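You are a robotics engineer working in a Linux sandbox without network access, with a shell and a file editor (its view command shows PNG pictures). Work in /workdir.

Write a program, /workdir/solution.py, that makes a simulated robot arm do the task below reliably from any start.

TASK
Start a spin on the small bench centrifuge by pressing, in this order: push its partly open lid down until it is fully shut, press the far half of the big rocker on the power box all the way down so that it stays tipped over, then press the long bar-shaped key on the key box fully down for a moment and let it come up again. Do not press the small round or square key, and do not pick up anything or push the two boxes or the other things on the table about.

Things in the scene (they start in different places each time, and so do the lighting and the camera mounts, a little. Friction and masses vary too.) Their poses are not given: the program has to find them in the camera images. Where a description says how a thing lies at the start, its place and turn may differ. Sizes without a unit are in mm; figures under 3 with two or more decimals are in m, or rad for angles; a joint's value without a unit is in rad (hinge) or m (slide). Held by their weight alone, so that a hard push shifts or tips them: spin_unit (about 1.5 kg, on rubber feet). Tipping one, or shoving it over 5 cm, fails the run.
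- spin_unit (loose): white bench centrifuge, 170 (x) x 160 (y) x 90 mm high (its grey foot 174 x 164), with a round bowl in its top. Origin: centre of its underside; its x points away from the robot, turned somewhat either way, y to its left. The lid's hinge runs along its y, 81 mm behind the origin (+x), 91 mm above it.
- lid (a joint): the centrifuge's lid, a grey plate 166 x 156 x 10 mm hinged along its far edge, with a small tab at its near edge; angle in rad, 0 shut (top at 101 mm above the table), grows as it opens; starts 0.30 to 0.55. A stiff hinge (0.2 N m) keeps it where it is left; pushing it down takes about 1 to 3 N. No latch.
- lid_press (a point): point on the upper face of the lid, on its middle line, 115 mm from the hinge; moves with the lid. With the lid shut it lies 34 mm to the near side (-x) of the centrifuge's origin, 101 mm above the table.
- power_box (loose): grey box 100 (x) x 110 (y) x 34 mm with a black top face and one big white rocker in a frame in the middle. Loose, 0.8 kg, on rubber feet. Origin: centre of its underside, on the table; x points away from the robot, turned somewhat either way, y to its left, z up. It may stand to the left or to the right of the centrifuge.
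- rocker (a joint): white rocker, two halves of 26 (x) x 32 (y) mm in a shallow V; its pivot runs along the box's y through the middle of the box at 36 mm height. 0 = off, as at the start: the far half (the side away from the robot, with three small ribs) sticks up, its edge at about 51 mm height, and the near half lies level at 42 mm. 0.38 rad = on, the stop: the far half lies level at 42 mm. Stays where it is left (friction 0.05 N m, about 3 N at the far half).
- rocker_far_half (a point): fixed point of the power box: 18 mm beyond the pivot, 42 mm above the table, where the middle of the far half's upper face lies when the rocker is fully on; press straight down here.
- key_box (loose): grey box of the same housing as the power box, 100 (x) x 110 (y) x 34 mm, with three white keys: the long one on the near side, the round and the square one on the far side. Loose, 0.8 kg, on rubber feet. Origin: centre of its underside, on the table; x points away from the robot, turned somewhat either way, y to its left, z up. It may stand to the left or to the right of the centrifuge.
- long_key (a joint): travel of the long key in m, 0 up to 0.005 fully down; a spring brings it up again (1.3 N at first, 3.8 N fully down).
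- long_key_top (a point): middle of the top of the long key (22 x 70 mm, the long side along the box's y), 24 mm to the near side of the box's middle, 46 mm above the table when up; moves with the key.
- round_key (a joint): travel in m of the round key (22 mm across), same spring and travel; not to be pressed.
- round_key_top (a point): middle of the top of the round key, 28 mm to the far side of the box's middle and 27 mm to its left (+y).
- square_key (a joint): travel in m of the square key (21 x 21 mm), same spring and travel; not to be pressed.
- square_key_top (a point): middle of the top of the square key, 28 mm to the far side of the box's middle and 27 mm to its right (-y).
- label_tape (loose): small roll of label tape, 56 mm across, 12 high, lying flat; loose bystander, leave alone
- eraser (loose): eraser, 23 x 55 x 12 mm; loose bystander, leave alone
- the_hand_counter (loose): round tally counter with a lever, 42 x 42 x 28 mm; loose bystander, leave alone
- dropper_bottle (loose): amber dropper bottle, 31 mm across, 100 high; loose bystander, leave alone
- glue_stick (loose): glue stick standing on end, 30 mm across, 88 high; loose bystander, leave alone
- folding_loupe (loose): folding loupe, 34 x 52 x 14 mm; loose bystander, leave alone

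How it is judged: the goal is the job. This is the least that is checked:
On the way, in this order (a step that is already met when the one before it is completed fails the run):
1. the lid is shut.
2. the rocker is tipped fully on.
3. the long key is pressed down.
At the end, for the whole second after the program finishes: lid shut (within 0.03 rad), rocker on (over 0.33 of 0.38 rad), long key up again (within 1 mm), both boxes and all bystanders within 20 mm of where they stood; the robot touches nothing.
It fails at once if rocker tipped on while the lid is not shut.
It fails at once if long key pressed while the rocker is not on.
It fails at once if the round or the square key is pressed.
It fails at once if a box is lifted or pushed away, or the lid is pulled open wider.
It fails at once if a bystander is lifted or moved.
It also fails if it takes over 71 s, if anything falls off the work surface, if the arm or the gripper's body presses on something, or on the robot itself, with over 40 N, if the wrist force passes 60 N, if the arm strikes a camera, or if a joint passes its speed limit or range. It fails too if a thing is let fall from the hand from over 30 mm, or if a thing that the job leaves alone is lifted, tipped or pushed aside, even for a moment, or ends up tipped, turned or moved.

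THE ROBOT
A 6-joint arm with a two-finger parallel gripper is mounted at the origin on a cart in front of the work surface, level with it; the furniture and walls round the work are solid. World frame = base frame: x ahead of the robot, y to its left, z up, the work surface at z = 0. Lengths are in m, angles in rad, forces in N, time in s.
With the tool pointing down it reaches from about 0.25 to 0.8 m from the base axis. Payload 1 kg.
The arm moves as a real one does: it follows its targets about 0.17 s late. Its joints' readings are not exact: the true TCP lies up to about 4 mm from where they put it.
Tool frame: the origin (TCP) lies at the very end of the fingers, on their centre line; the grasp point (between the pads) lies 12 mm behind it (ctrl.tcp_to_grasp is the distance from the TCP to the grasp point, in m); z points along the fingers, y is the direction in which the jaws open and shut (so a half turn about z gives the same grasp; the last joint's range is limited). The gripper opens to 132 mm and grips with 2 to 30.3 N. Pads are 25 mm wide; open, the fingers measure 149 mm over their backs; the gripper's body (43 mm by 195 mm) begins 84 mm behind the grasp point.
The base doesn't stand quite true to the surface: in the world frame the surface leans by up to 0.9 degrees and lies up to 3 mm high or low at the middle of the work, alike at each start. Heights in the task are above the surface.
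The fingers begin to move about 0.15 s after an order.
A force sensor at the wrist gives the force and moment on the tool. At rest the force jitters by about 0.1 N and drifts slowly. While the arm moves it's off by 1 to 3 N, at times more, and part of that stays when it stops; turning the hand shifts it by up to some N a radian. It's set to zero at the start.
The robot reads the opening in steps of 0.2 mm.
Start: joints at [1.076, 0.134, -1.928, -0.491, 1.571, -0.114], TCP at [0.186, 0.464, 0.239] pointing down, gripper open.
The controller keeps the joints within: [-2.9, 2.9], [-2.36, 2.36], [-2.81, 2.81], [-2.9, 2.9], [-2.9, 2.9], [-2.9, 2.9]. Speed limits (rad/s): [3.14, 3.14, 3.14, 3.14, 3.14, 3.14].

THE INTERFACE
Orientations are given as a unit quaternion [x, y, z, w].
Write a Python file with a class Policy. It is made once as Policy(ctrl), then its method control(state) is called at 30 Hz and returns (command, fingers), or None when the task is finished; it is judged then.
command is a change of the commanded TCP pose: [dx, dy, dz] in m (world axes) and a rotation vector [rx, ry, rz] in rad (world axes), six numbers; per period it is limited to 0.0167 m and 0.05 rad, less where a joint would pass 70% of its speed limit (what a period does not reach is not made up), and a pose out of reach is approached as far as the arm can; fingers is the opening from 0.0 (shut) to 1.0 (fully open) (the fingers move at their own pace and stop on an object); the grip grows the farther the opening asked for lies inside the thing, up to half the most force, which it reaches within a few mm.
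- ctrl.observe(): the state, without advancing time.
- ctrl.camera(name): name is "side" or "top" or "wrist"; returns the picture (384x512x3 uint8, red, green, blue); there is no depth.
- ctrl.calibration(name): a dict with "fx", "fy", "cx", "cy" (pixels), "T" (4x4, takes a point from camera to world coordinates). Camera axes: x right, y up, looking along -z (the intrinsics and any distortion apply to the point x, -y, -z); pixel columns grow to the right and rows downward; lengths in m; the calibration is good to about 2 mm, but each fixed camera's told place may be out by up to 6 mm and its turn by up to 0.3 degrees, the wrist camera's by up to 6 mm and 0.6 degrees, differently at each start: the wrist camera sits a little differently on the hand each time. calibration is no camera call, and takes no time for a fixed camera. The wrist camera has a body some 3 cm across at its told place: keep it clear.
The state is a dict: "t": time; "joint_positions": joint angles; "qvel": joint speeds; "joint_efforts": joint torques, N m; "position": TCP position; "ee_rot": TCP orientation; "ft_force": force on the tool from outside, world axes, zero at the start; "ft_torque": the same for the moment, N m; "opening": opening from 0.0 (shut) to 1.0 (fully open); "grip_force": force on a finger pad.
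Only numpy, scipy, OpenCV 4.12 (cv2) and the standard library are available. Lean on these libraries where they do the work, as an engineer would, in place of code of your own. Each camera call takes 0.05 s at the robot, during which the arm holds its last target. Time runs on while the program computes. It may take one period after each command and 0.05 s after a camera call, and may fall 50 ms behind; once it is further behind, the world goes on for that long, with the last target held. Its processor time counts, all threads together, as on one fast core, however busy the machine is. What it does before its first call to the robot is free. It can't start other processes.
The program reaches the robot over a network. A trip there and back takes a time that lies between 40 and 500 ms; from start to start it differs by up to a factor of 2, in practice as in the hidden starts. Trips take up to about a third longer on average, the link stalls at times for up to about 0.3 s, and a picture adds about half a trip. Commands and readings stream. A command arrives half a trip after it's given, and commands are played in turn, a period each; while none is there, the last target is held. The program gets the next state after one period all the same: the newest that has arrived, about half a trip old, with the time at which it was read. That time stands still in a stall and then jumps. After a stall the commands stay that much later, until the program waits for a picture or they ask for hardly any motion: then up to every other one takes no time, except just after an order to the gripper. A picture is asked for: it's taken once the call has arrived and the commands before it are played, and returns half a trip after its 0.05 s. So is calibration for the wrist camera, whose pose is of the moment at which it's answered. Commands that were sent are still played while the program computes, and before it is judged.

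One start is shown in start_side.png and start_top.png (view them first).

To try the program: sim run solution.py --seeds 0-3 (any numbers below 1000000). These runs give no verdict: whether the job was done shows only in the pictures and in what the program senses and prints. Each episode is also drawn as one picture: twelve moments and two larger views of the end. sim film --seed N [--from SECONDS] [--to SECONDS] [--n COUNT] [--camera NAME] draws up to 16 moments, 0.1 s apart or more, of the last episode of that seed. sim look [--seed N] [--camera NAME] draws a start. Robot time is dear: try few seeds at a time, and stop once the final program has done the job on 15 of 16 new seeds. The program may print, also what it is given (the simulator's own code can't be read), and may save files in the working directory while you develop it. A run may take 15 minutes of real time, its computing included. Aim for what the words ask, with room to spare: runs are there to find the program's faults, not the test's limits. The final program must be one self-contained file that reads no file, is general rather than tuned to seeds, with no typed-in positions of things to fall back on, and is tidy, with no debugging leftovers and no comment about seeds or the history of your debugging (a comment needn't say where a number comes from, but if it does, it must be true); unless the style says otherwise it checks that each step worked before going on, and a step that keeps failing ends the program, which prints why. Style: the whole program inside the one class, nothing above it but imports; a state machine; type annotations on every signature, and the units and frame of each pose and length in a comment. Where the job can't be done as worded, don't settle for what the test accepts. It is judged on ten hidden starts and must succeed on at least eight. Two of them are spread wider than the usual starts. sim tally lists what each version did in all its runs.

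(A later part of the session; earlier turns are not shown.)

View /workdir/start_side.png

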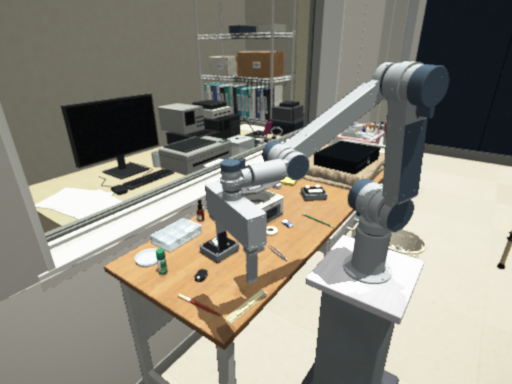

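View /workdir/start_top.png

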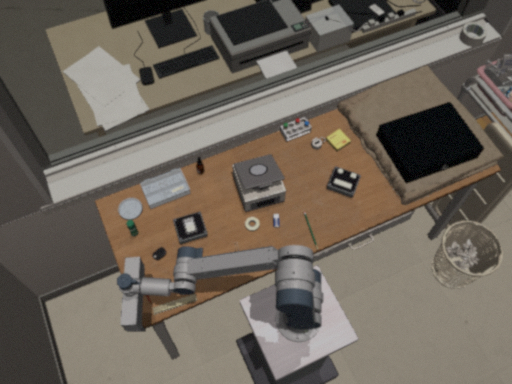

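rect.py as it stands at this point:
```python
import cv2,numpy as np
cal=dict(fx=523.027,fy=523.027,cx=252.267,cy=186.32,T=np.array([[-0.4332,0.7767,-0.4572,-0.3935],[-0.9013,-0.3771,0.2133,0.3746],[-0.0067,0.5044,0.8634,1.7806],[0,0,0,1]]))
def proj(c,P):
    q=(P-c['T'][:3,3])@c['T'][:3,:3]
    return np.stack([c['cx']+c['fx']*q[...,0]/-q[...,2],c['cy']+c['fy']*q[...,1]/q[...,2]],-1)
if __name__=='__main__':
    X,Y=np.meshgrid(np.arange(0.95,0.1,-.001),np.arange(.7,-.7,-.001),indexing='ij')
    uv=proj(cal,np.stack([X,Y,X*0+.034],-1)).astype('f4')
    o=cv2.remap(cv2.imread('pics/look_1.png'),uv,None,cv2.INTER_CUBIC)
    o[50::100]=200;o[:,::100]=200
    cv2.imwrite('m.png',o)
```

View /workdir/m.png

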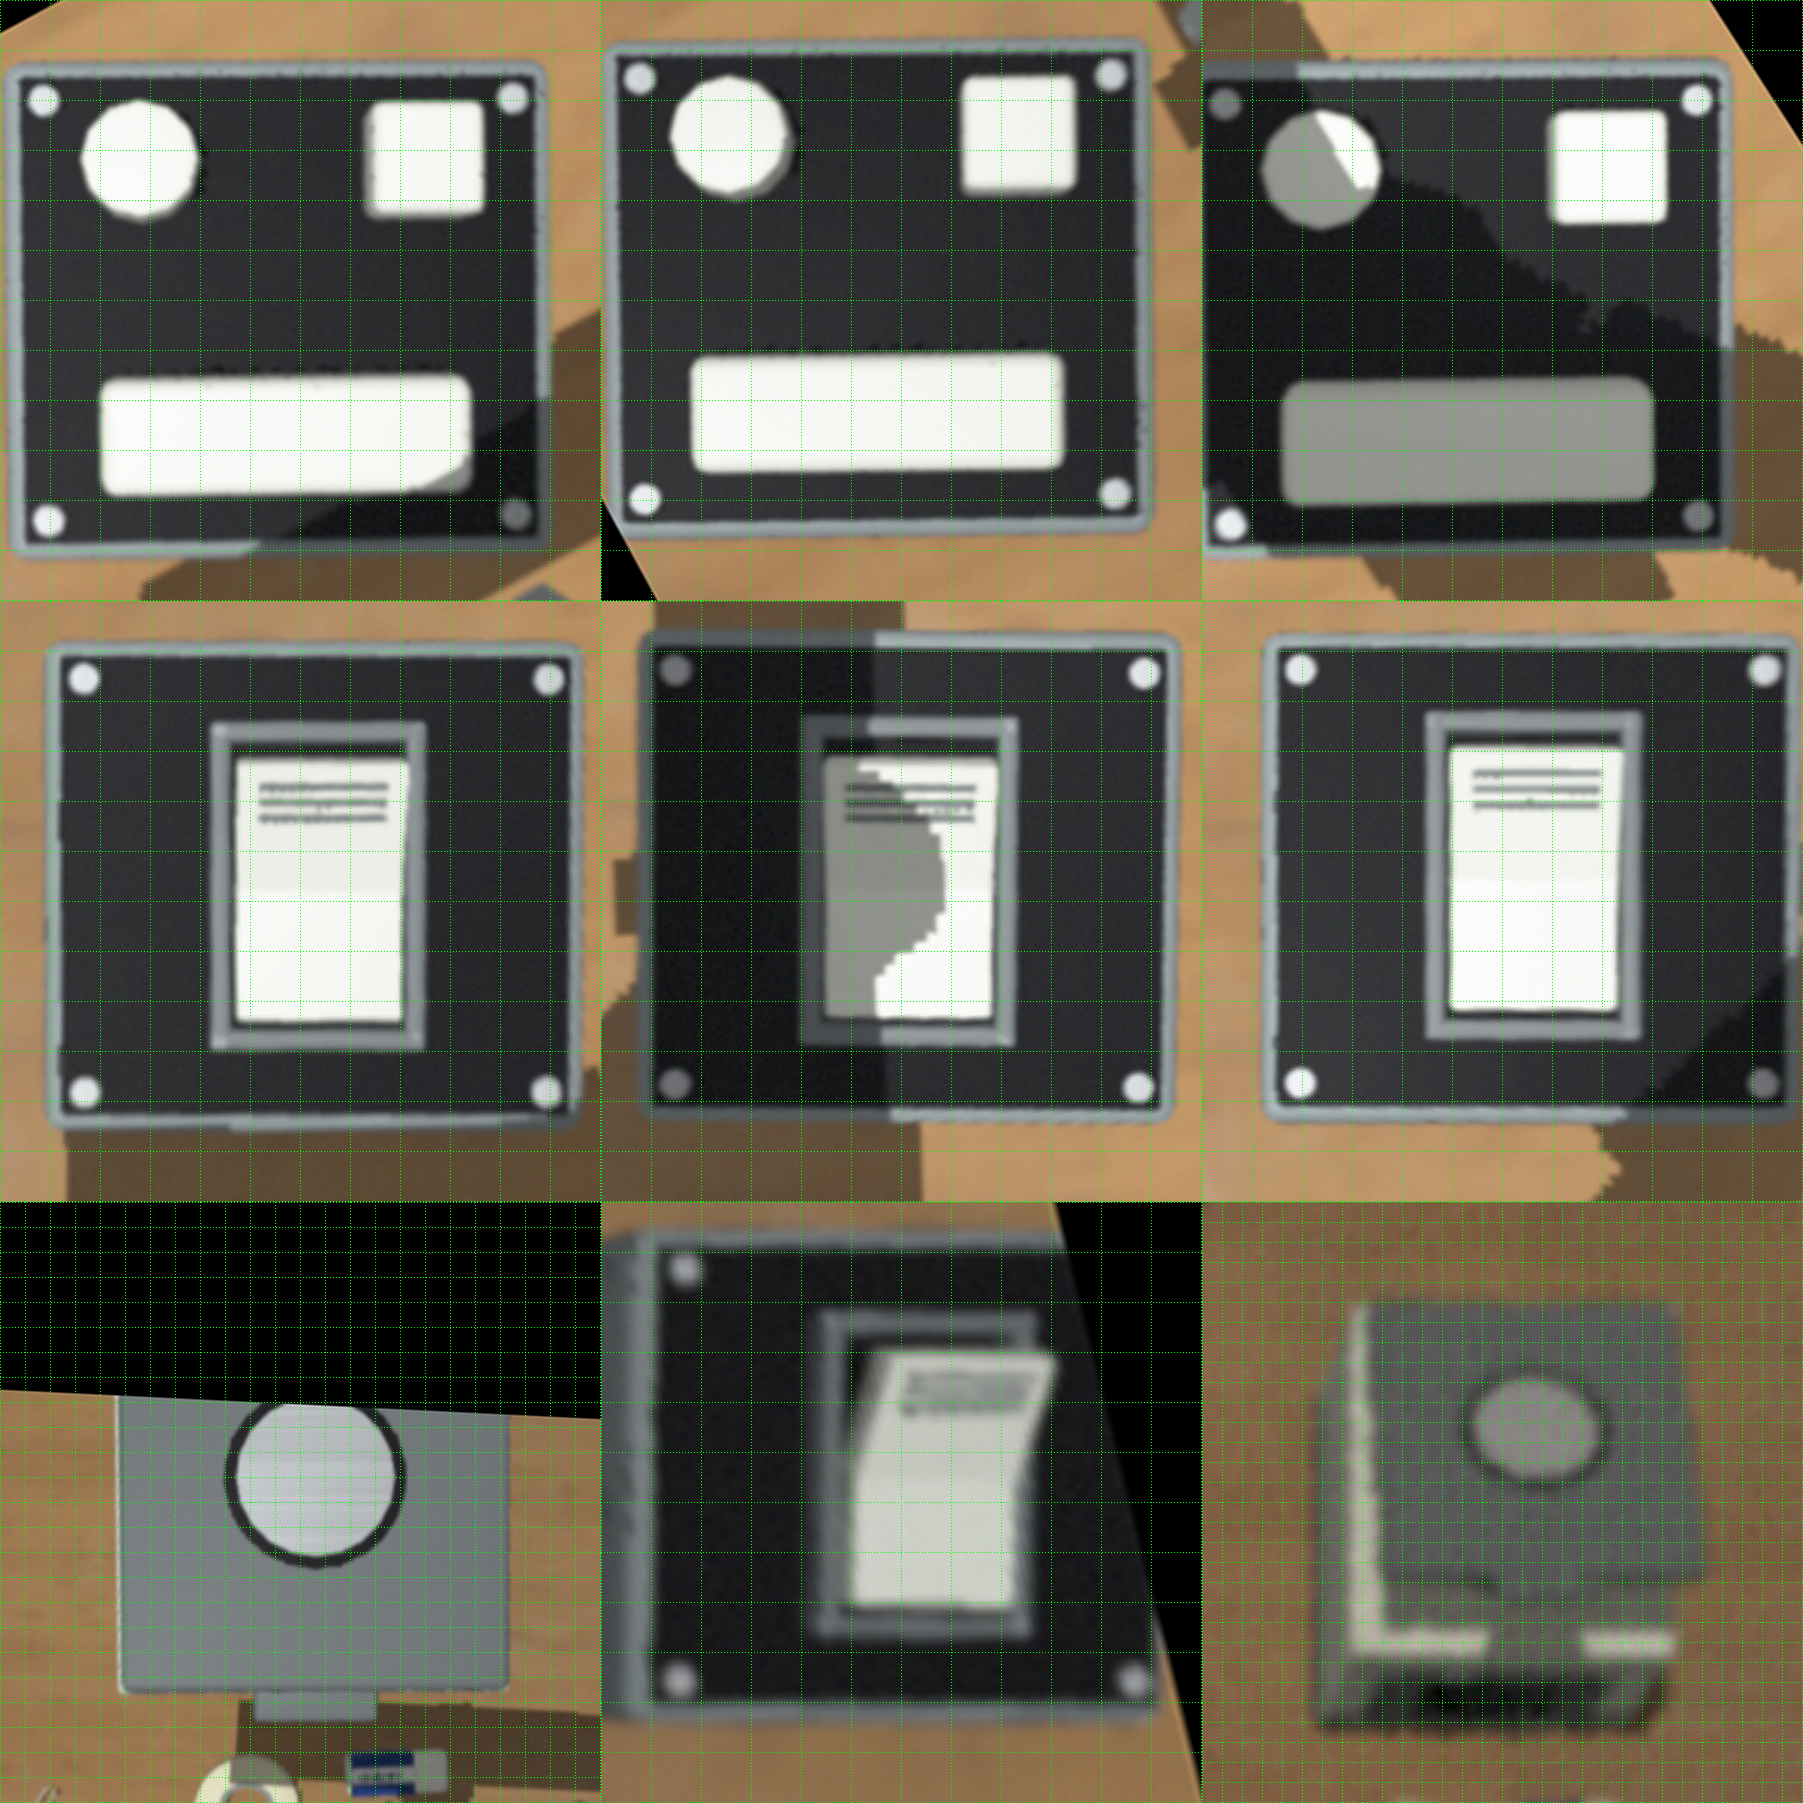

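```bash
cd /workdir; cat > solution.py <<'E'
from collections.abc import Callable, Generator, Sequence
from itertools import product
from typing import Any

import cv2
import numpy as np
from scipy.ndimage import map_coordinates
from scipy.optimize import least_squares
from scipy.spatial.transform import Rotation


class Policy:
    """Starts the centrifuge: shuts its lid, tips the rocker on, taps the long key.

    The top camera finds the three things and the wrist camera measures each from above.
    The shut fingers press straight down until the force sensor feels the hard stop, and
    another look checks the result.

    Each state is a generator that yields one command per period and returns the next state:
        survey -> aim_lid -> press_lid -> check_lid -> aim_rocker -> press_rocker
        -> check_rocker -> aim_key -> press_key -> check_key -> done
    A step that fails is begun again; one that keeps failing leads to give_up.

    Units are m, rad, N and s. The pose of a thing is [x, y, z, yaw, joint]: its origin (m)
    and turn (rad) in the world frame, then its lid or rocker angle (rad) or key travel (m).
    A hand pose is [x, y, z, yaw]: the TCP (m) and the heading of the tool's x axis (rad) in
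    the world frame, with the fingers pointing down.
    """

    Steps = Generator[np.ndarray, None, Any]  # yields TCP pose changes (m, rad; world axes)
    Face = tuple[np.ndarray, float, int | None]  # corners (m), relative brightness, kind of edge

    UNIT, POWER, KEYS = "centrifuge", "power box", "key box"
    BRIGHT, DARK, COLOUR = 1, -1, 0  # kinds of edge: how a face differs from its surround

    # Geometry (m, each thing's own frame).
    STOP_POINT = {  # where the fingertips are when the part is fully down
        UNIT: (-0.034, 0.0, 0.101),
        POWER: (0.018, 0.0, 0.042),
        KEYS: (-0.024, 0.0, 0.041),
    }
    FACE_HEIGHT = {UNIT: 0.101, POWER: 0.035, KEYS: 0.035}  # plane in which pictures are matched

    # Vision.
    BENCH_CENTRE = (0.48, 0.0)  # m, world: middle of the area searched
    BENCH_SPAN = (0.28, 0.56)  # m, world x and y: half size of the area searched
    MIN_MATCH = 0.55  # least correlation of a picture with a model
    MIN_EDGES = 0.6  # least share of a model's edge points found in a picture
    MAX_CAMERA_ERROR = 0.015  # m, horizontal: more than this is a bad measurement

    # Motion; heights are of the TCP (m, world).
    PARK = (0.02, 0.47, 0.28, 1.4)  # hand pose that leaves the top camera's view free
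    LOOK_HEIGHT = {UNIT: 0.34, POWER: 0.14, KEYS: 0.14}
    HOVER_HEIGHT = {UNIT: 0.22, POWER: 0.125, KEYS: 0.125}
    CROSSING_ARCH = 0.04  # m, world z: extra height halfway from one box to the other
    TRAVEL_SPEED = 0.25  # m/s, mean over a move
    TURN_SPEED = 0.9  # rad/s, mean over a move
    DESCENT_SPEED = {UNIT: 0.07, POWER: 0.09, KEYS: 0.09}  # m/s, mean
    RATE = 30  # periods per s

    # Pressing.
    HEIGHT_DOUBT = {UNIT: 0.011, POWER: 0.014, KEYS: 0.014}  # m, world z, either way
    CREEP_SPEED = 0.003  # m/s
    MAX_LEAD = 0.002  # m, world z: how far the target may run ahead of the arm while creeping
    STOP_FORCE = 7.0  # N, well above what it takes to move any of the three parts

    # Checks.
    LID_SHUT = 0.1  # rad, as seen by the camera
    ROCKER_ON = 0.27  # rad, as seen by the camera
    KEY_UP = 0.0025  # m of travel, as seen by the camera
    MAX_TRIES = 3
    DEADLINE = 68.0  # s

    def __init__(self, ctrl: Any) -> None:
        self.ctrl = ctrl
        self.reading = ctrl.observe()
        self.position = np.array(self.reading["position"], float)  # commanded TCP (m, world)
        self.rotation = Rotation.from_quat(self.reading["ee_rot"])  # commanded tool to world
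        camera = np.asarray(ctrl.calibration("wrist")["T"])[:3, 3]  # m, world
        self.camera_place = self.rotation.inv().apply(camera - self.position)  # m, tool frame
        self.camera_error = np.zeros(3)  # m, tool frame: seen minus true place of a box
        self.poses: dict[str, np.ndarray] = {}
        self.failures: dict[str, int] = {}
        self.states: dict[str, Callable[[], Policy.Steps]] = {
            "survey": self._survey,
            "aim_lid": self._aim_lid,
            "press_lid": self._press_lid,
            "check_lid": self._check_lid,
            "aim_rocker": self._aim_rocker,
            "press_rocker": self._press_rocker,
            "check_rocker": self._check_rocker,
            "aim_key": self._aim_key,
            "press_key": self._press_key,
            "check_key": self._check_key,
            "give_up": self._give_up,
        }
        self._enter("survey")

    # ------------------------------------------------------------------ state machine

    def control(self, state: dict[str, Any]) -> tuple[np.ndarray, float] | None:
        """Runs the current state for one period; the fingers stay shut throughout."""
        self.reading = state
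        if state["t"] > self.DEADLINE and self.state not in ("give_up", "done"):
            print(f"Giving up: out of time in {self.state}.")
            self._enter("give_up")
        while self.state != "done":
            try:
                return next(self.steps), 0.0
            except StopIteration as finished:
                self._enter(finished.value)
        return None

    def _enter(self, state: str) -> None:
        self.state = state
        self.steps = None if state == "done" else self.states[state]()

    def _retry(self, state: str, reason: str) -> str:
        """Counts a failure; returns the state to go back to, or give_up."""
        self.failures[state] = self.failures.get(state, 0) + 1
        if self.failures[state] >= self.MAX_TRIES:
            print(f"Giving up: {reason}.")
            return "give_up"
        print(f"Trying again: {reason}.")
        return state

    def _survey(self) -> Steps:
        """Swings the arm aside and finds all three things in the top camera's picture."""
        yield from self._move(self.PARK)
        yield from self._settle()
        picture, camera = self.ctrl.camera("top"), self.ctrl.calibration("top")
        middle = np.array([*self.BENCH_CENTRE, 0.0, 0.0, 0.0])
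        for name in (self.UNIT, self.POWER, self.KEYS):
            joints = (0.33, 0.43, 0.53) if name == self.UNIT else (0.0,)
            self.poses[name], score = self._match(
                name, picture, camera, middle, self.BENCH_SPAN, np.linspace(-0.9, 0.9, 19), joints, 0.004)
            if score < self.MIN_MATCH:
                return self._retry("survey", f"the top camera does not show the {name}")
        return "aim_lid"

    def _aim_lid(self) -> Steps:
        pose = yield from self._look(self.UNIT)
        if pose is None:
            return self._retry("aim_lid", "the wrist camera does not show the lid")
        self.poses[self.UNIT] = pose
        return "press_lid"

    def _press_lid(self) -> Steps:
        if not (yield from self._press(self.UNIT)):
            return self._retry("aim_lid", "the lid's stop was not felt where it should be")
        return "check_lid"

    def _check_lid(self) -> Steps:
        pose = yield from self._look(self.UNIT)
        if pose is None:
            return self._retry("check_lid", "the lid cannot be seen after the press")
        if pose[4] > self.LID_SHUT:
            return self._retry("aim_lid", f"the lid is still open by {pose[4]:.2f} rad")
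        return "aim_rocker"

    def _aim_rocker(self) -> Steps:
        """Looks twice, a quarter turn apart: the camera's error turns with the hand, the box does not."""
        self.camera_error = np.zeros(3)
        seen, axes = [], []
        for turn in (0.0, self._rocker_turn()):
            pose = yield from self._look(self.POWER, turn)
            if pose is None:
                return self._retry("aim_rocker", "the wrist camera does not show the power box")
            seen.append(pose)
            axes.append(self.rotation.as_matrix()[:2, :2])
        error = np.linalg.solve(axes[1] - axes[0], seen[1][:2] - seen[0][:2])  # m, tool x and y
        if np.linalg.norm(error) > self.MAX_CAMERA_ERROR:
            return self._retry("aim_rocker", "two views of the power box disagree")
        self.camera_error[:2] = error
        seen[1][:2] -= axes[1] @ error
        self.poses[self.POWER] = seen[1]
        return "press_rocker"

    def _press_rocker(self) -> Steps:
        if not (yield from self._press(self.POWER)):
            return self._retry("aim_rocker", "the rocker's stop was not felt where it should be")
        return "check_rocker"

    def _check_rocker(self) -> Steps:
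        pose = yield from self._look(self.POWER, self._hand()[3] - self.poses[self.POWER][3])
        if pose is None:
            return self._retry("check_rocker", "the rocker cannot be seen after the press")
        if pose[4] < self.ROCKER_ON:
            return self._retry("aim_rocker", f"the rocker is tipped by only {pose[4]:.2f} rad")
        return "aim_key"

    def _aim_key(self) -> Steps:
        pose = yield from self._look(self.KEYS, arch=self.CROSSING_ARCH)
        if pose is None:
            return self._retry("aim_key", "the wrist camera does not show the key box")
        self.poses[self.KEYS] = pose
        return "press_key"

    def _press_key(self) -> Steps:
        if not (yield from self._press(self.KEYS)):
            return self._retry("aim_key", "the long key's stop was not felt where it should be")
        return "check_key"

    def _check_key(self) -> Steps:
        pose = yield from self._look(self.KEYS)
        if pose is None:
            return self._retry("check_key", "the long key cannot be seen after the press")
        if pose[4] - self.poses[self.KEYS][4] > self.KEY_UP:
            return self._retry("check_key", "the long key has not come up again")
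        print("Done: lid shut, rocker on, long key pressed and up again.")
        return "done"

    def _give_up(self) -> Steps:
        """Lifts the fingers clear of whatever they may touch."""
        yield from self._move(self._hand() + (0.0, 0.0, 0.06, 0.0))
        return "done"

    # ------------------------------------------------------------------ skills

    def _rocker_turn(self) -> float:
        """Hand yaw (rad, box frame) that puts the fingertips' narrow side along the rocker.

        Of the two such turns it is the one that keeps the last joint nearer mid-range.
        """
        x, y, _, yaw, _ = self.poses[self.POWER]
        return float(np.copysign(np.pi / 2, np.arctan2(y, x) - yaw))

    def _look(self, name: str, turn: float = 0.0, arch: float = 0.0) -> Steps:
        """Brings the wrist camera over a thing; returns the thing's pose, or None if unseen.

        turn is the hand's yaw in the thing's frame (rad); arch is passed on to _move.
        """
        guess = self.poses[name]
        yaw = guess[3] + turn
        x, y, _ = guess[:3] - self._downward(yaw).apply(self.camera_place)  # m, world
        yield from self._move((x, y, self.LOOK_HEIGHT[name], yaw), arch=arch)
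        yield from self._settle()
        picture, camera = self.ctrl.camera("wrist"), self.ctrl.calibration("wrist")
        pose = self._measure(name, picture, camera, guess)
        if pose is not None:
            pose[:3] -= self.rotation.apply(self.camera_error)
        return pose

    def _press(self, name: str) -> Steps:
        """Presses a thing's part down and lifts off; returns whether its hard stop was felt."""
        x, y, _ = self._to_world(np.array(self.STOP_POINT[name]), self.poses[name])  # m, world
        stop, doubt = self.STOP_POINT[name][2], self.HEIGHT_DOUBT[name]  # m, world z
        yaw = self._hand()[3]
        hover = (x, y, self.HOVER_HEIGHT[name], yaw)
        yield from self._move(hover)
        if not (yield from self._settle()):
            return False
        limit = (yield from self._hold(0.15)) + self.STOP_FORCE  # N, world z
        felt = False
        if (yield from self._move((x, y, stop + doubt, yaw), self.DESCENT_SPEED[name], limit=limit)):
            felt = yield from self._creep(stop - doubt, limit)
        yield from self._move(hover, self.TRAVEL_SPEED / 2)
        return felt

    def _creep(self, floor: float, limit: float) -> Steps:
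        """Sinks slowly; returns whether the upward force stays over limit (N) above floor (m, world z).

        The target never runs far ahead of the last reading, so late readings cannot make it press hard.
        """
        yield from self._settle()
        slack = self.reading["position"][2] - self.position[2]  # m, world z: offset at rest
        while self.position[2] > floor - self.MAX_LEAD:
            if self.reading["ft_force"][2] > limit and (yield from self._hold(0.4)) > limit:
                return True
            lead = self.reading["position"][2] - self.position[2] - slack
            drop = self.CREEP_SPEED / self.RATE if lead < self.MAX_LEAD else 0.0
            yield self._command(self._hand() - (0.0, 0.0, drop, 0.0))
        return False

    # ------------------------------------------------------------------ motion

    @staticmethod
    def _downward(yaw: float) -> Rotation:
        """Tool-to-world rotation with the fingers down and the tool's x axis at yaw (rad, world)."""
        return Rotation.from_euler("xz", (np.pi, yaw))

    def _hand(self) -> np.ndarray:
        """The commanded hand pose (m, rad; world)."""
        axis = self.rotation.apply((1.0, 0.0, 0.0))
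        return np.append(self.position, np.arctan2(axis[1], axis[0]))

    def _command(self, hand: Sequence[float]) -> np.ndarray:
        """The command that takes the target to a nearby hand pose (m, rad; world)."""
        position, rotation = np.array(hand[:3]), self._downward(hand[3])
        change = np.append(position - self.position, (rotation * self.rotation.inv()).as_rotvec())
        self.position, self.rotation = position, rotation
        return change

    def _move(self, hand: Sequence[float], speed: float = TRAVEL_SPEED, arch: float = 0.0,
              limit: float = np.inf) -> Steps:
        """Eases round the base to a hand pose (m, rad; world), arch (m) higher at halfway.

        Returns False if cut short by an upward force over limit (N).
        """
        start, end = (np.array([np.hypot(x, y), np.arctan2(y, x), z, yaw])  # cylindrical, world
                      for x, y, z, yaw in (self._hand(), hand))
        change = end - start
        length = np.linalg.norm((change[0], change[1] * max(start[0], end[0]), change[2]))  # m
        duration = max((length + arch) / speed, abs(change[3]) / self.TURN_SPEED,
                       2.0 * np.sqrt(length + 2 * arch), 0.1)  # s; the root bounds the acceleration
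        for phase in np.linspace(0.0, np.pi, int(duration * self.RATE) + 2)[1:]:
            if self.reading["ft_force"][2] > limit:
                return False
            radius, bearing, z, yaw = start + change * (1.0 - np.cos(phase)) / 2
            z += arch * np.sin(phase) ** 2
            yield self._command((radius * np.cos(bearing), radius * np.sin(bearing), z, yaw))
        return True

    def _settle(self) -> Steps:
        """Waits for the arm to rest at its target; if it never does, adopts its pose and returns False."""
        for _ in range(2 * self.RATE):
            yield np.zeros(6)
            distance = np.linalg.norm(self.reading["position"] - self.position)  # m
            if distance < 0.004 and np.abs(self.reading["qvel"]).max() < 0.015:
                return True
        self.position = np.array(self.reading["position"], float)
        self.rotation = Rotation.from_quat(self.reading["ee_rot"])
        return False

    def _hold(self, duration: float) -> Steps:
        """Keeps still for duration (s); returns the mean upward force on the tool (N, world z)."""
        forces = []
        for _ in range(round(duration * self.RATE)):
            yield np.zeros(6)
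            forces.append(self.reading["ft_force"][2])
        return float(np.mean(forces))

    # ------------------------------------------------------------------ models

    @staticmethod
    def _rectangle(x: float, y: float, z: float, length: float, width: float) -> np.ndarray:
        """Corners of a level rectangle about (x, y, z), anticlockwise (m, thing's frame)."""
        signs = np.array([(1, -1, 0), (1, 1, 0), (-1, 1, 0), (-1, -1, 0)])
        return (x, y, z) + signs * (length / 2, width / 2, 0.0)

    @staticmethod
    def _circle(x: float, y: float, z: float, radius: float, corners: int = 24) -> np.ndarray:
        """Points of a level circle about (x, y, z), anticlockwise (m, thing's frame)."""
        angles = np.linspace(0.0, 2 * np.pi, corners, endpoint=False)
        return (x, y, z) + radius * np.column_stack((np.cos(angles), np.sin(angles), 0 * angles))

    def _housing(self, length: float, width: float, height: float) -> list[Face]:
        """Sides and top of a block that stands on the origin (m, thing's frame)."""
        low, high = (self._rectangle(0.0, 0.0, z, length, width) for z in (0.0, height))
        sides = [np.array([low[i - 1], low[i], high[i], high[i - 1]]) for i in range(4)]
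        return [(corners, 0.5, None) for corners in (*sides, high)]

    def _unit_faces(self, angle: float) -> list[Face]:
        """The centrifuge with its lid open by angle (rad); m, its own frame."""
        lid = [  # m, from the hinge with the lid shut: tab, plate, ring, window
            (self._rectangle(-0.172, 0.0, 0.008, 0.012, 0.048), 0.45, None),
            (self._rectangle(-0.083, 0.0, 0.010, 0.166, 0.156), 0.45, self.COLOUR),
            (self._circle(-0.081, 0.0, 0.011, 0.036), 0.15, self.DARK),
            (self._circle(-0.081, 0.0, 0.011, 0.032), 0.7, self.BRIGHT),
        ]
        tilt, hinge = Rotation.from_euler("y", angle), (0.081, 0.0, 0.091)
        return self._housing(0.170, 0.160, 0.090) + [
            (tilt.apply(corners) + hinge, shade, edge) for corners, shade, edge in lid]

    def _box_faces(self) -> list[Face]:
        """What both boxes share: housing, black top and four screws (m, box frame)."""
        top = (self._rectangle(0.0, 0.0, 0.035, 0.094, 0.104), 0.1, self.DARK)
        screws = [(self._circle(x, y, 0.036, 0.003, 12), 0.8, self.BRIGHT)
                  for x, y in product((-0.042, 0.042), (-0.047, 0.047))]
        return [*self._housing(0.100, 0.110, 0.034), top, *screws]

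    def _power_faces(self, angle: float) -> list[Face]:
        """The power box with its rocker tipped by angle (rad); m, its own frame."""
        # Each half's end as seen from above, [x, z]; a raised half also shows its end face.
        far, near = ((side * (0.026 * np.cos(rise) - 0.001 * np.sin(rise)),
                      0.036 + 0.026 * np.sin(rise) + 0.006 * np.cos(rise))
                     for side, rise in ((1, 0.38 - angle), (-1, angle)))
        left = np.array([(x, 0.016, z) for x, z in (far, (0.0, 0.042), near)])
        rocker = np.vstack((left, left[::-1] * (1, -1, 1)))
        frame = self._rectangle(0.0, 0.0, 0.037, 0.066, 0.043)
        return self._box_faces() + [(frame, 0.4, None), (rocker, 0.9, self.BRIGHT)]

    def _key_faces(self, travel: float) -> list[Face]:
        """The key box with its long key down by travel (m); m, its own frame."""
        keys = (self._rectangle(-0.024, 0.0, 0.046 - travel, 0.022, 0.070),
                self._circle(0.028, 0.027, 0.046, 0.011),
                self._rectangle(0.028, -0.027, 0.046, 0.021, 0.021))
        return self._box_faces() + [(corners, 0.9, self.BRIGHT) for corners in keys]

    def _faces(self, name: str, pose: np.ndarray) -> list[Face]:
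        """A thing's faces at a pose, in the order in which they are drawn (m, world)."""
        build = {self.UNIT: self._unit_faces, self.POWER: self._power_faces, self.KEYS: self._key_faces}
        return [(self._to_world(corners, pose), shade, edge) for corners, shade, edge in build[name](pose[4])]

    @staticmethod
    def _to_world(points: np.ndarray, pose: np.ndarray) -> np.ndarray:
        """Takes points (m) from the frame of a thing at pose to the world frame."""
        cos, sin = np.cos(pose[3]), np.sin(pose[3])
        return points @ np.array([(cos, sin, 0.0), (-sin, cos, 0.0), (0.0, 0.0, 1.0)]) + pose[:3]

    # ------------------------------------------------------------------ vision

    @staticmethod
    def _project(points: np.ndarray, camera: dict[str, Any]) -> np.ndarray:
        """Pixels [column, row] of points (m, world)."""
        mount = np.asarray(camera["T"])
        x, y, z = np.moveaxis((points - mount[:3, 3]) @ mount[:3, :3], -1, 0)  # m, camera frame
        return np.stack((camera["cx"] - camera["fx"] * x / z, camera["cy"] + camera["fy"] * y / z), -1)

    def _measure(self, name: str, picture: np.ndarray, camera: dict[str, Any],
                 guess: np.ndarray) -> np.ndarray | None:
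        """The pose of a thing that is near guess in a close view, or None if it is not seen."""
        joints, cell = (np.linspace(0.0, 0.6, 7), 0.002) if name == self.UNIT else ((0.0,), 0.001)
        pose, score = self._match(
            name, picture, camera, guess, (0.04, 0.04), np.linspace(-0.2, 0.2, 9), joints, cell)
        if score < self.MIN_MATCH:
            return None
        for reach in (5.0, 3.0, 2.0):
            pose, share = self._fit_edges(name, picture, camera, pose, reach)
        return pose if share >= self.MIN_EDGES else None

    def _match(self, name: str, picture: np.ndarray, camera: dict[str, Any], guess: np.ndarray,
               span: Sequence[float], turns: Sequence[float], joints: Sequence[float],
               cell: float) -> tuple[np.ndarray, float]:
        """Correlates drawings of a thing with a plan view; returns the best pose and its score.

        It searches within span (m, world x and y) of guess, over turns (rad) from its yaw and over
        the given joint values. The plan has cells of cell (m), rows along world x, columns along y.
        Brightness is compared on the thing's top, colourfulness (grey thing, brown bench) all round.
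        """
        half = round((0.17 if name == self.UNIT else 0.085) / cell)  # cells: half size of a drawing
        extent = np.round(np.divide(span, cell)).astype(int)  # cells
        x, y = np.meshgrid(*(np.arange(-n, n + 1) * cell for n in extent + half), indexing="ij")
        grid = np.dstack((guess[0] + x, guess[1] + y, np.full_like(x, self.FACE_HEIGHT[name])))
        plan = cv2.remap(picture.astype(np.float32), self._project(grid, camera).astype(np.float32),
                         None, cv2.INTER_LINEAR, borderMode=cv2.BORDER_REPLICATE)
        brightness = np.sqrt(plan.mean(axis=2))
        greyness = (plan[..., 2] - plan[..., 0]) / (plan[..., 2] + plan[..., 0] + 20.0)
        best, best_score = guess, -1.0
        for turn, joint in product(turns, joints):
            pose = np.array([guess[0], guess[1], 0.0, guess[3] + turn, joint])
            shades, top = self._draw(name, pose, camera, half, cell)
            pattern = cv2.matchTemplate(brightness, cv2.GaussianBlur(shades, (3, 3), 0.7),
                                        cv2.TM_CCOEFF_NORMED, mask=top)
            outline = cv2.matchTemplate(greyness, np.float32(shades > 0), cv2.TM_CCOEFF_NORMED)
            scores = (np.where(np.abs(pattern) <= 1.0, pattern, 0.0) + outline) / 2
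            _, score, _, (column, row) = cv2.minMaxLoc(scores)
            if score > best_score:
                pose[:2] += ((row, column) - extent) * cell
                best, best_score = pose, score
        return best, best_score

    def _draw(self, name: str, pose: np.ndarray, camera: dict[str, Any], half: int,
              cell: float) -> tuple[np.ndarray, np.ndarray]:
        """Draws a thing as the plan view shows it; returns its brightness and a mask of its top."""
        eye = np.asarray(camera["T"])[:3, 3]  # m, world
        shades, top = np.zeros((2, 2 * half + 1, 2 * half + 1), np.float32)
        for corners, shade, edge in self._faces(name, pose):
            rays = corners - eye
            flat = eye[:2] + rays[:, :2] * (self.FACE_HEIGHT[name] - eye[2]) / rays[:, 2:]  # m, world
            polygon = np.round(16 * ((flat - pose[:2])[:, ::-1] / cell + half)).astype(np.int32)
            cv2.fillPoly(shades, [polygon], shade, shift=4)
            if edge is not None:
                cv2.fillPoly(top, [polygon], 1.0, shift=4)
        return shades, cv2.erode(top, None)

    def _fit_edges(self, name: str, picture: np.ndarray, camera: dict[str, Any], guess: np.ndarray,
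                   reach: float) -> tuple[np.ndarray, float]:
        """Fits a pose to the picture's edges within reach (pixels) of the model's edges at guess.

        Returns the pose and the share of edge points that it puts within a pixel of an edge.
        """
        def corner_pixels(pose: np.ndarray) -> np.ndarray:
            outlines = [corners for corners, _, edge in self._faces(name, pose) if edge is not None]
            return self._project(np.vstack(outlines), camera)

        def edge_pixels(corners: np.ndarray) -> np.ndarray:
            return corners[first] + along[:, None] * (corners[second] - corners[first])

        def misses(pose: np.ndarray) -> np.ndarray:
            return ((edge_pixels(corner_pixels(pose)) - points) * normals).sum(axis=1) - offsets

        first, second, along, kinds = self._edge_samples(name, guess)
        start = corner_pixels(guess)
        points = edge_pixels(start)
        normals = (start[second] - start[first])[:, ::-1] * (-1, 1)  # outward, in the picture
        normals /= np.linalg.norm(normals, axis=1, keepdims=True)
        offsets = self._edge_offsets(picture, points, normals, kinds, reach)
        fit = least_squares(misses, guess, loss="cauchy", f_scale=0.5, x_scale="jac", max_nfev=20)
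        return fit.x, float(np.mean(np.abs(fit.fun) < 1.0))

    def _edge_samples(self, name: str, pose: np.ndarray) -> list[np.ndarray]:
        """Spreads points over a model's edges.

        Returns for each the indices of its two corners, its share of the way between them and its kind.
        """
        spacing = 0.008 if name == self.UNIT else 0.003  # m
        samples, base = [], 0
        for corners, _, edge in self._faces(name, pose):
            if edge is None:
                continue
            for i in range(len(corners)):
                j = (i + 1) % len(corners)
                count = max(1, int(np.linalg.norm(corners[j] - corners[i]) / spacing) - 1)
                samples += [(base + i, base + j, (k + 1) / (count + 1), edge) for k in range(count)]
            base += len(corners)
        return [np.array(column) for column in zip(*samples)]

    def _edge_offsets(self, picture: np.ndarray, points: np.ndarray, normals: np.ndarray,
                      kinds: np.ndarray, reach: float) -> np.ndarray:
        """How far (pixels) along each normal the strongest edge of the right kind lies."""
        step, gap = 0.125, 6  # pixels per sample; samples to either side of an edge
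        offsets = np.arange(-reach - gap * step, reach + (gap + 0.5) * step, step)
        columns, rows = np.moveaxis(points[:, None] + offsets[:, None] * normals[:, None], -1, 0)
        profiles = np.dstack([map_coordinates(plane, (rows, columns), float, order=1, mode="nearest")
                              for plane in cv2.split(picture)])
        contrast = profiles[:, :-2 * gap] - profiles[:, 2 * gap:]  # inside minus outside
        strength = np.where(kinds[:, None] == self.COLOUR, np.linalg.norm(contrast, axis=2),
                            kinds[:, None] * contrast.sum(axis=2))
        return offsets[gap + strength.argmax(axis=1)]
E
cat > off.py <<'E'
import pickle,cv2,numpy as np,time
from solution import Policy
from rect import cal
np.set_printoptions(precision=4,suppress=True,linewidth=200)
cv2.setNumThreads(1)
P=Policy.__new__(Policy)
def draw(im,n,p,c,k):
    for co,_,e in P._faces(n,p):
        cv2.polylines(im,[np.round(((P._project(co,c)+.5)*k-.5)*16).astype('i4')],True,(0,255,0) if e is not None else (255,128,0),1,cv2.LINE_AA,4)
def big(im,k): return cv2.resize(im[...,::-1],None,fx=k,fy=k,interpolation=cv2.INTER_CUBIC)
def top(im,c):
    o=big(im,2);r={}
    for n in (P.UNIT,P.POWER,P.KEYS):
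        t=time.process_time()
        p,s=P._match(n,im,c,np.array([.48,0,0,0,0]),P.BENCH_SPAN,np.linspace(-.9,.9,19),(.33,.43,.53) if n==P.UNIT else (0,),.004)
        t=time.process_time()-t
        im2=im.copy()
        for co,_,_ in P._faces(n,p): cv2.fillPoly(im2,[P._project(co,c).astype('i4')],(135,95,65))
        _,s2=P._match(n,im2,c,np.array([.48,0,0,0,0]),P.BENCH_SPAN,np.linspace(-.9,.9,19),(.33,.43,.53) if n==P.UNIT else (0,),.004)
        print(n,p,round(s,2),'runner-up',round(s2,2),round(t,2));draw(o,n,p,c,2);r[n]=p
    return o[200:620,200:840],r
if __name__=='__main__':
    D,L=pickle.load(open('d/p1.pk','rb')); D={d[0]:d for d in D}
    os=[top(cv2.imread(f)[...,::-1].copy(),cal)[0] for f in [f'pics/look_{i}.png' for i in range(2,7)]+['start_top.png']]
    _,r=top(D['top'][1],D['top'][2])
    for k in 'k1 k2 k3 k4 c1 c2 c3 p1 p2 p3 p4 p4'.split():
        n={'k':P.KEYS,'c':P.UNIT,'p':P.POWER}[k[0]];t=time.process_time()
        p=P._measure(n,D[k][1],D[k][2],r[n]);t=time.process_time()-t
        o=big(D[k][1],2)
        if p is not None: print(k,p,P._fit_edges(n,D[k][1],D[k][2],p,2)[1],t);draw(o,n,p,D[k][2],2)
        else: print(k,None)
        os.append(o[:420,200:840])
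    cv2.imwrite('m.png',np.vstack([np.hstack(os[i:i+3]) for i in range(0,18,3)]))
E
python3 off.py
```

View /workdir/m.png

```text
centrifuge [ 0.56  -0.144  0.     0.3    0.53 ] 0.83 runner-up 0.42 0.52
power box [ 0.476 -0.46   0.    -0.1    0.   ] 0.91 runner-up 0.61 0.18
key box [ 0.488 -0.444  0.     0.9    0.   ] 0.59 runner-up 0.51 0.18
centrifuge [ 0.62  -0.044  0.    -0.2    0.53 ] 0.68 runner-up 0.49 0.53
power box [ 0.588 -0.216  0.    -0.2    0.   ] 0.87 runner-up 0.58 0.19
key box [ 0.504  0.136  0.    -0.7    0.   ] 0.91 runner-up 0.51 0.19
centrifuge [ 0.54  -0.112  0.    -0.1    0.53 ] 0.83 runner-up 0.51 0.54
power box [ 0.488 -0.348  0.    -0.6    0.   ] 0.94 runner-up 0.59 0.18
key box [0.556 0.08  0.    0.1   0.   ] 0.9 runner-up 0.64 0.19
centrifuge [ 0.588 -0.124  0.     0.1    0.53 ] 0.74 runner-up 0.5 0.52
power box [ 0.396 -0.232  0.    -0.1    0.   ] 0.92 runner-up 0.57 0.18
key box [ 0.4    0.184  0.    -0.3    0.   ] 0.8 runner-up 0.59 0.19
centrifuge [ 0.5   0.04  0.   -0.3   0.53] 0.79 runner-up 0.39 0.52
power box [0.424 0.28  0.    0.    0.   ] 0.71 runner-up 0.62 0.19
key box [ 0.456 -0.26   0.    -0.4    0.   ] 0.91 runner-up 0.53 0.18
centrifuge [ 0.516 -0.08   0.    -0.2    0.53 ] 0.9 runner-up 0.46 0.52
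power box [ 0.484  0.224  0.    -0.2    0.   ] 0.84 runner-up 0.71 0.19
key box [ 0.404 -0.392  0.    -0.9    0.   ] 0.9 runner-up 0.56 0.19
centrifuge [ 0.512 -0.056  0.     0.1    0.33 ] 0.93 runner-up 0.49 0.52
power box [ 0.44  -0.368  0.    -0.1    0.   ] 0.9 runner-up 0.6 0.19
key box [ 0.436  0.3    0.    -0.5    0.   ] 0.91 runner-up 0.59 0.19
k1 [ 0.4365  0.3037 -0.004  -0.492  -0.0079] 0.9963768115942029 0.1025923089999985
k2 [ 0.4356  0.3023 -0.0023 -0.4901 -0.004 ] 0.9239130434782609 0.10472436999999957
k3 [ 0.4397  0.3008 -0.0012 -0.4889 -0.0046] 0.8872727272727273 0.108783764
k4 [ 0.437   0.306  -0.0021 -0.488  -0.0026] 0.8722627737226277 0.10233671900000019
c1 [ 0.5118 -0.0541  0.0063  0.0558  0.2564] 0.7786885245901639 0.44627808400000113
c2 [ 0.5118 -0.0573  0.0014  0.0389  0.3068] 0.7131147540983607 0.46164694500000003
c3 [ 0.509  -0.0551 -0.0047  0.0518  0.0617] 0.6967213114754098 0.4761985959999997
p1 [ 0.4419 -0.3715 -0.0091 -0.0332 -0.0112] 0.9954545454545455 0.10642881100000068
p2 [ 0.4432 -0.3714 -0.0047 -0.031  -0.0373] 0.9590909090909091 0.10587594100000075
p3 [ 0.4444 -0.3696 -0.0037 -0.038  -0.0096] 0.9545454545454546 0.10659957200000036
p4 [ 0.445  -0.3742 -0.0045 -0.032  -0.0539] 0.9590909090909091 0.10243913899999946
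p4 [ 0.445  -0.3742 -0.0045 -0.032  -0.0539] 0.9590909090909091 0.10278364900000092
```

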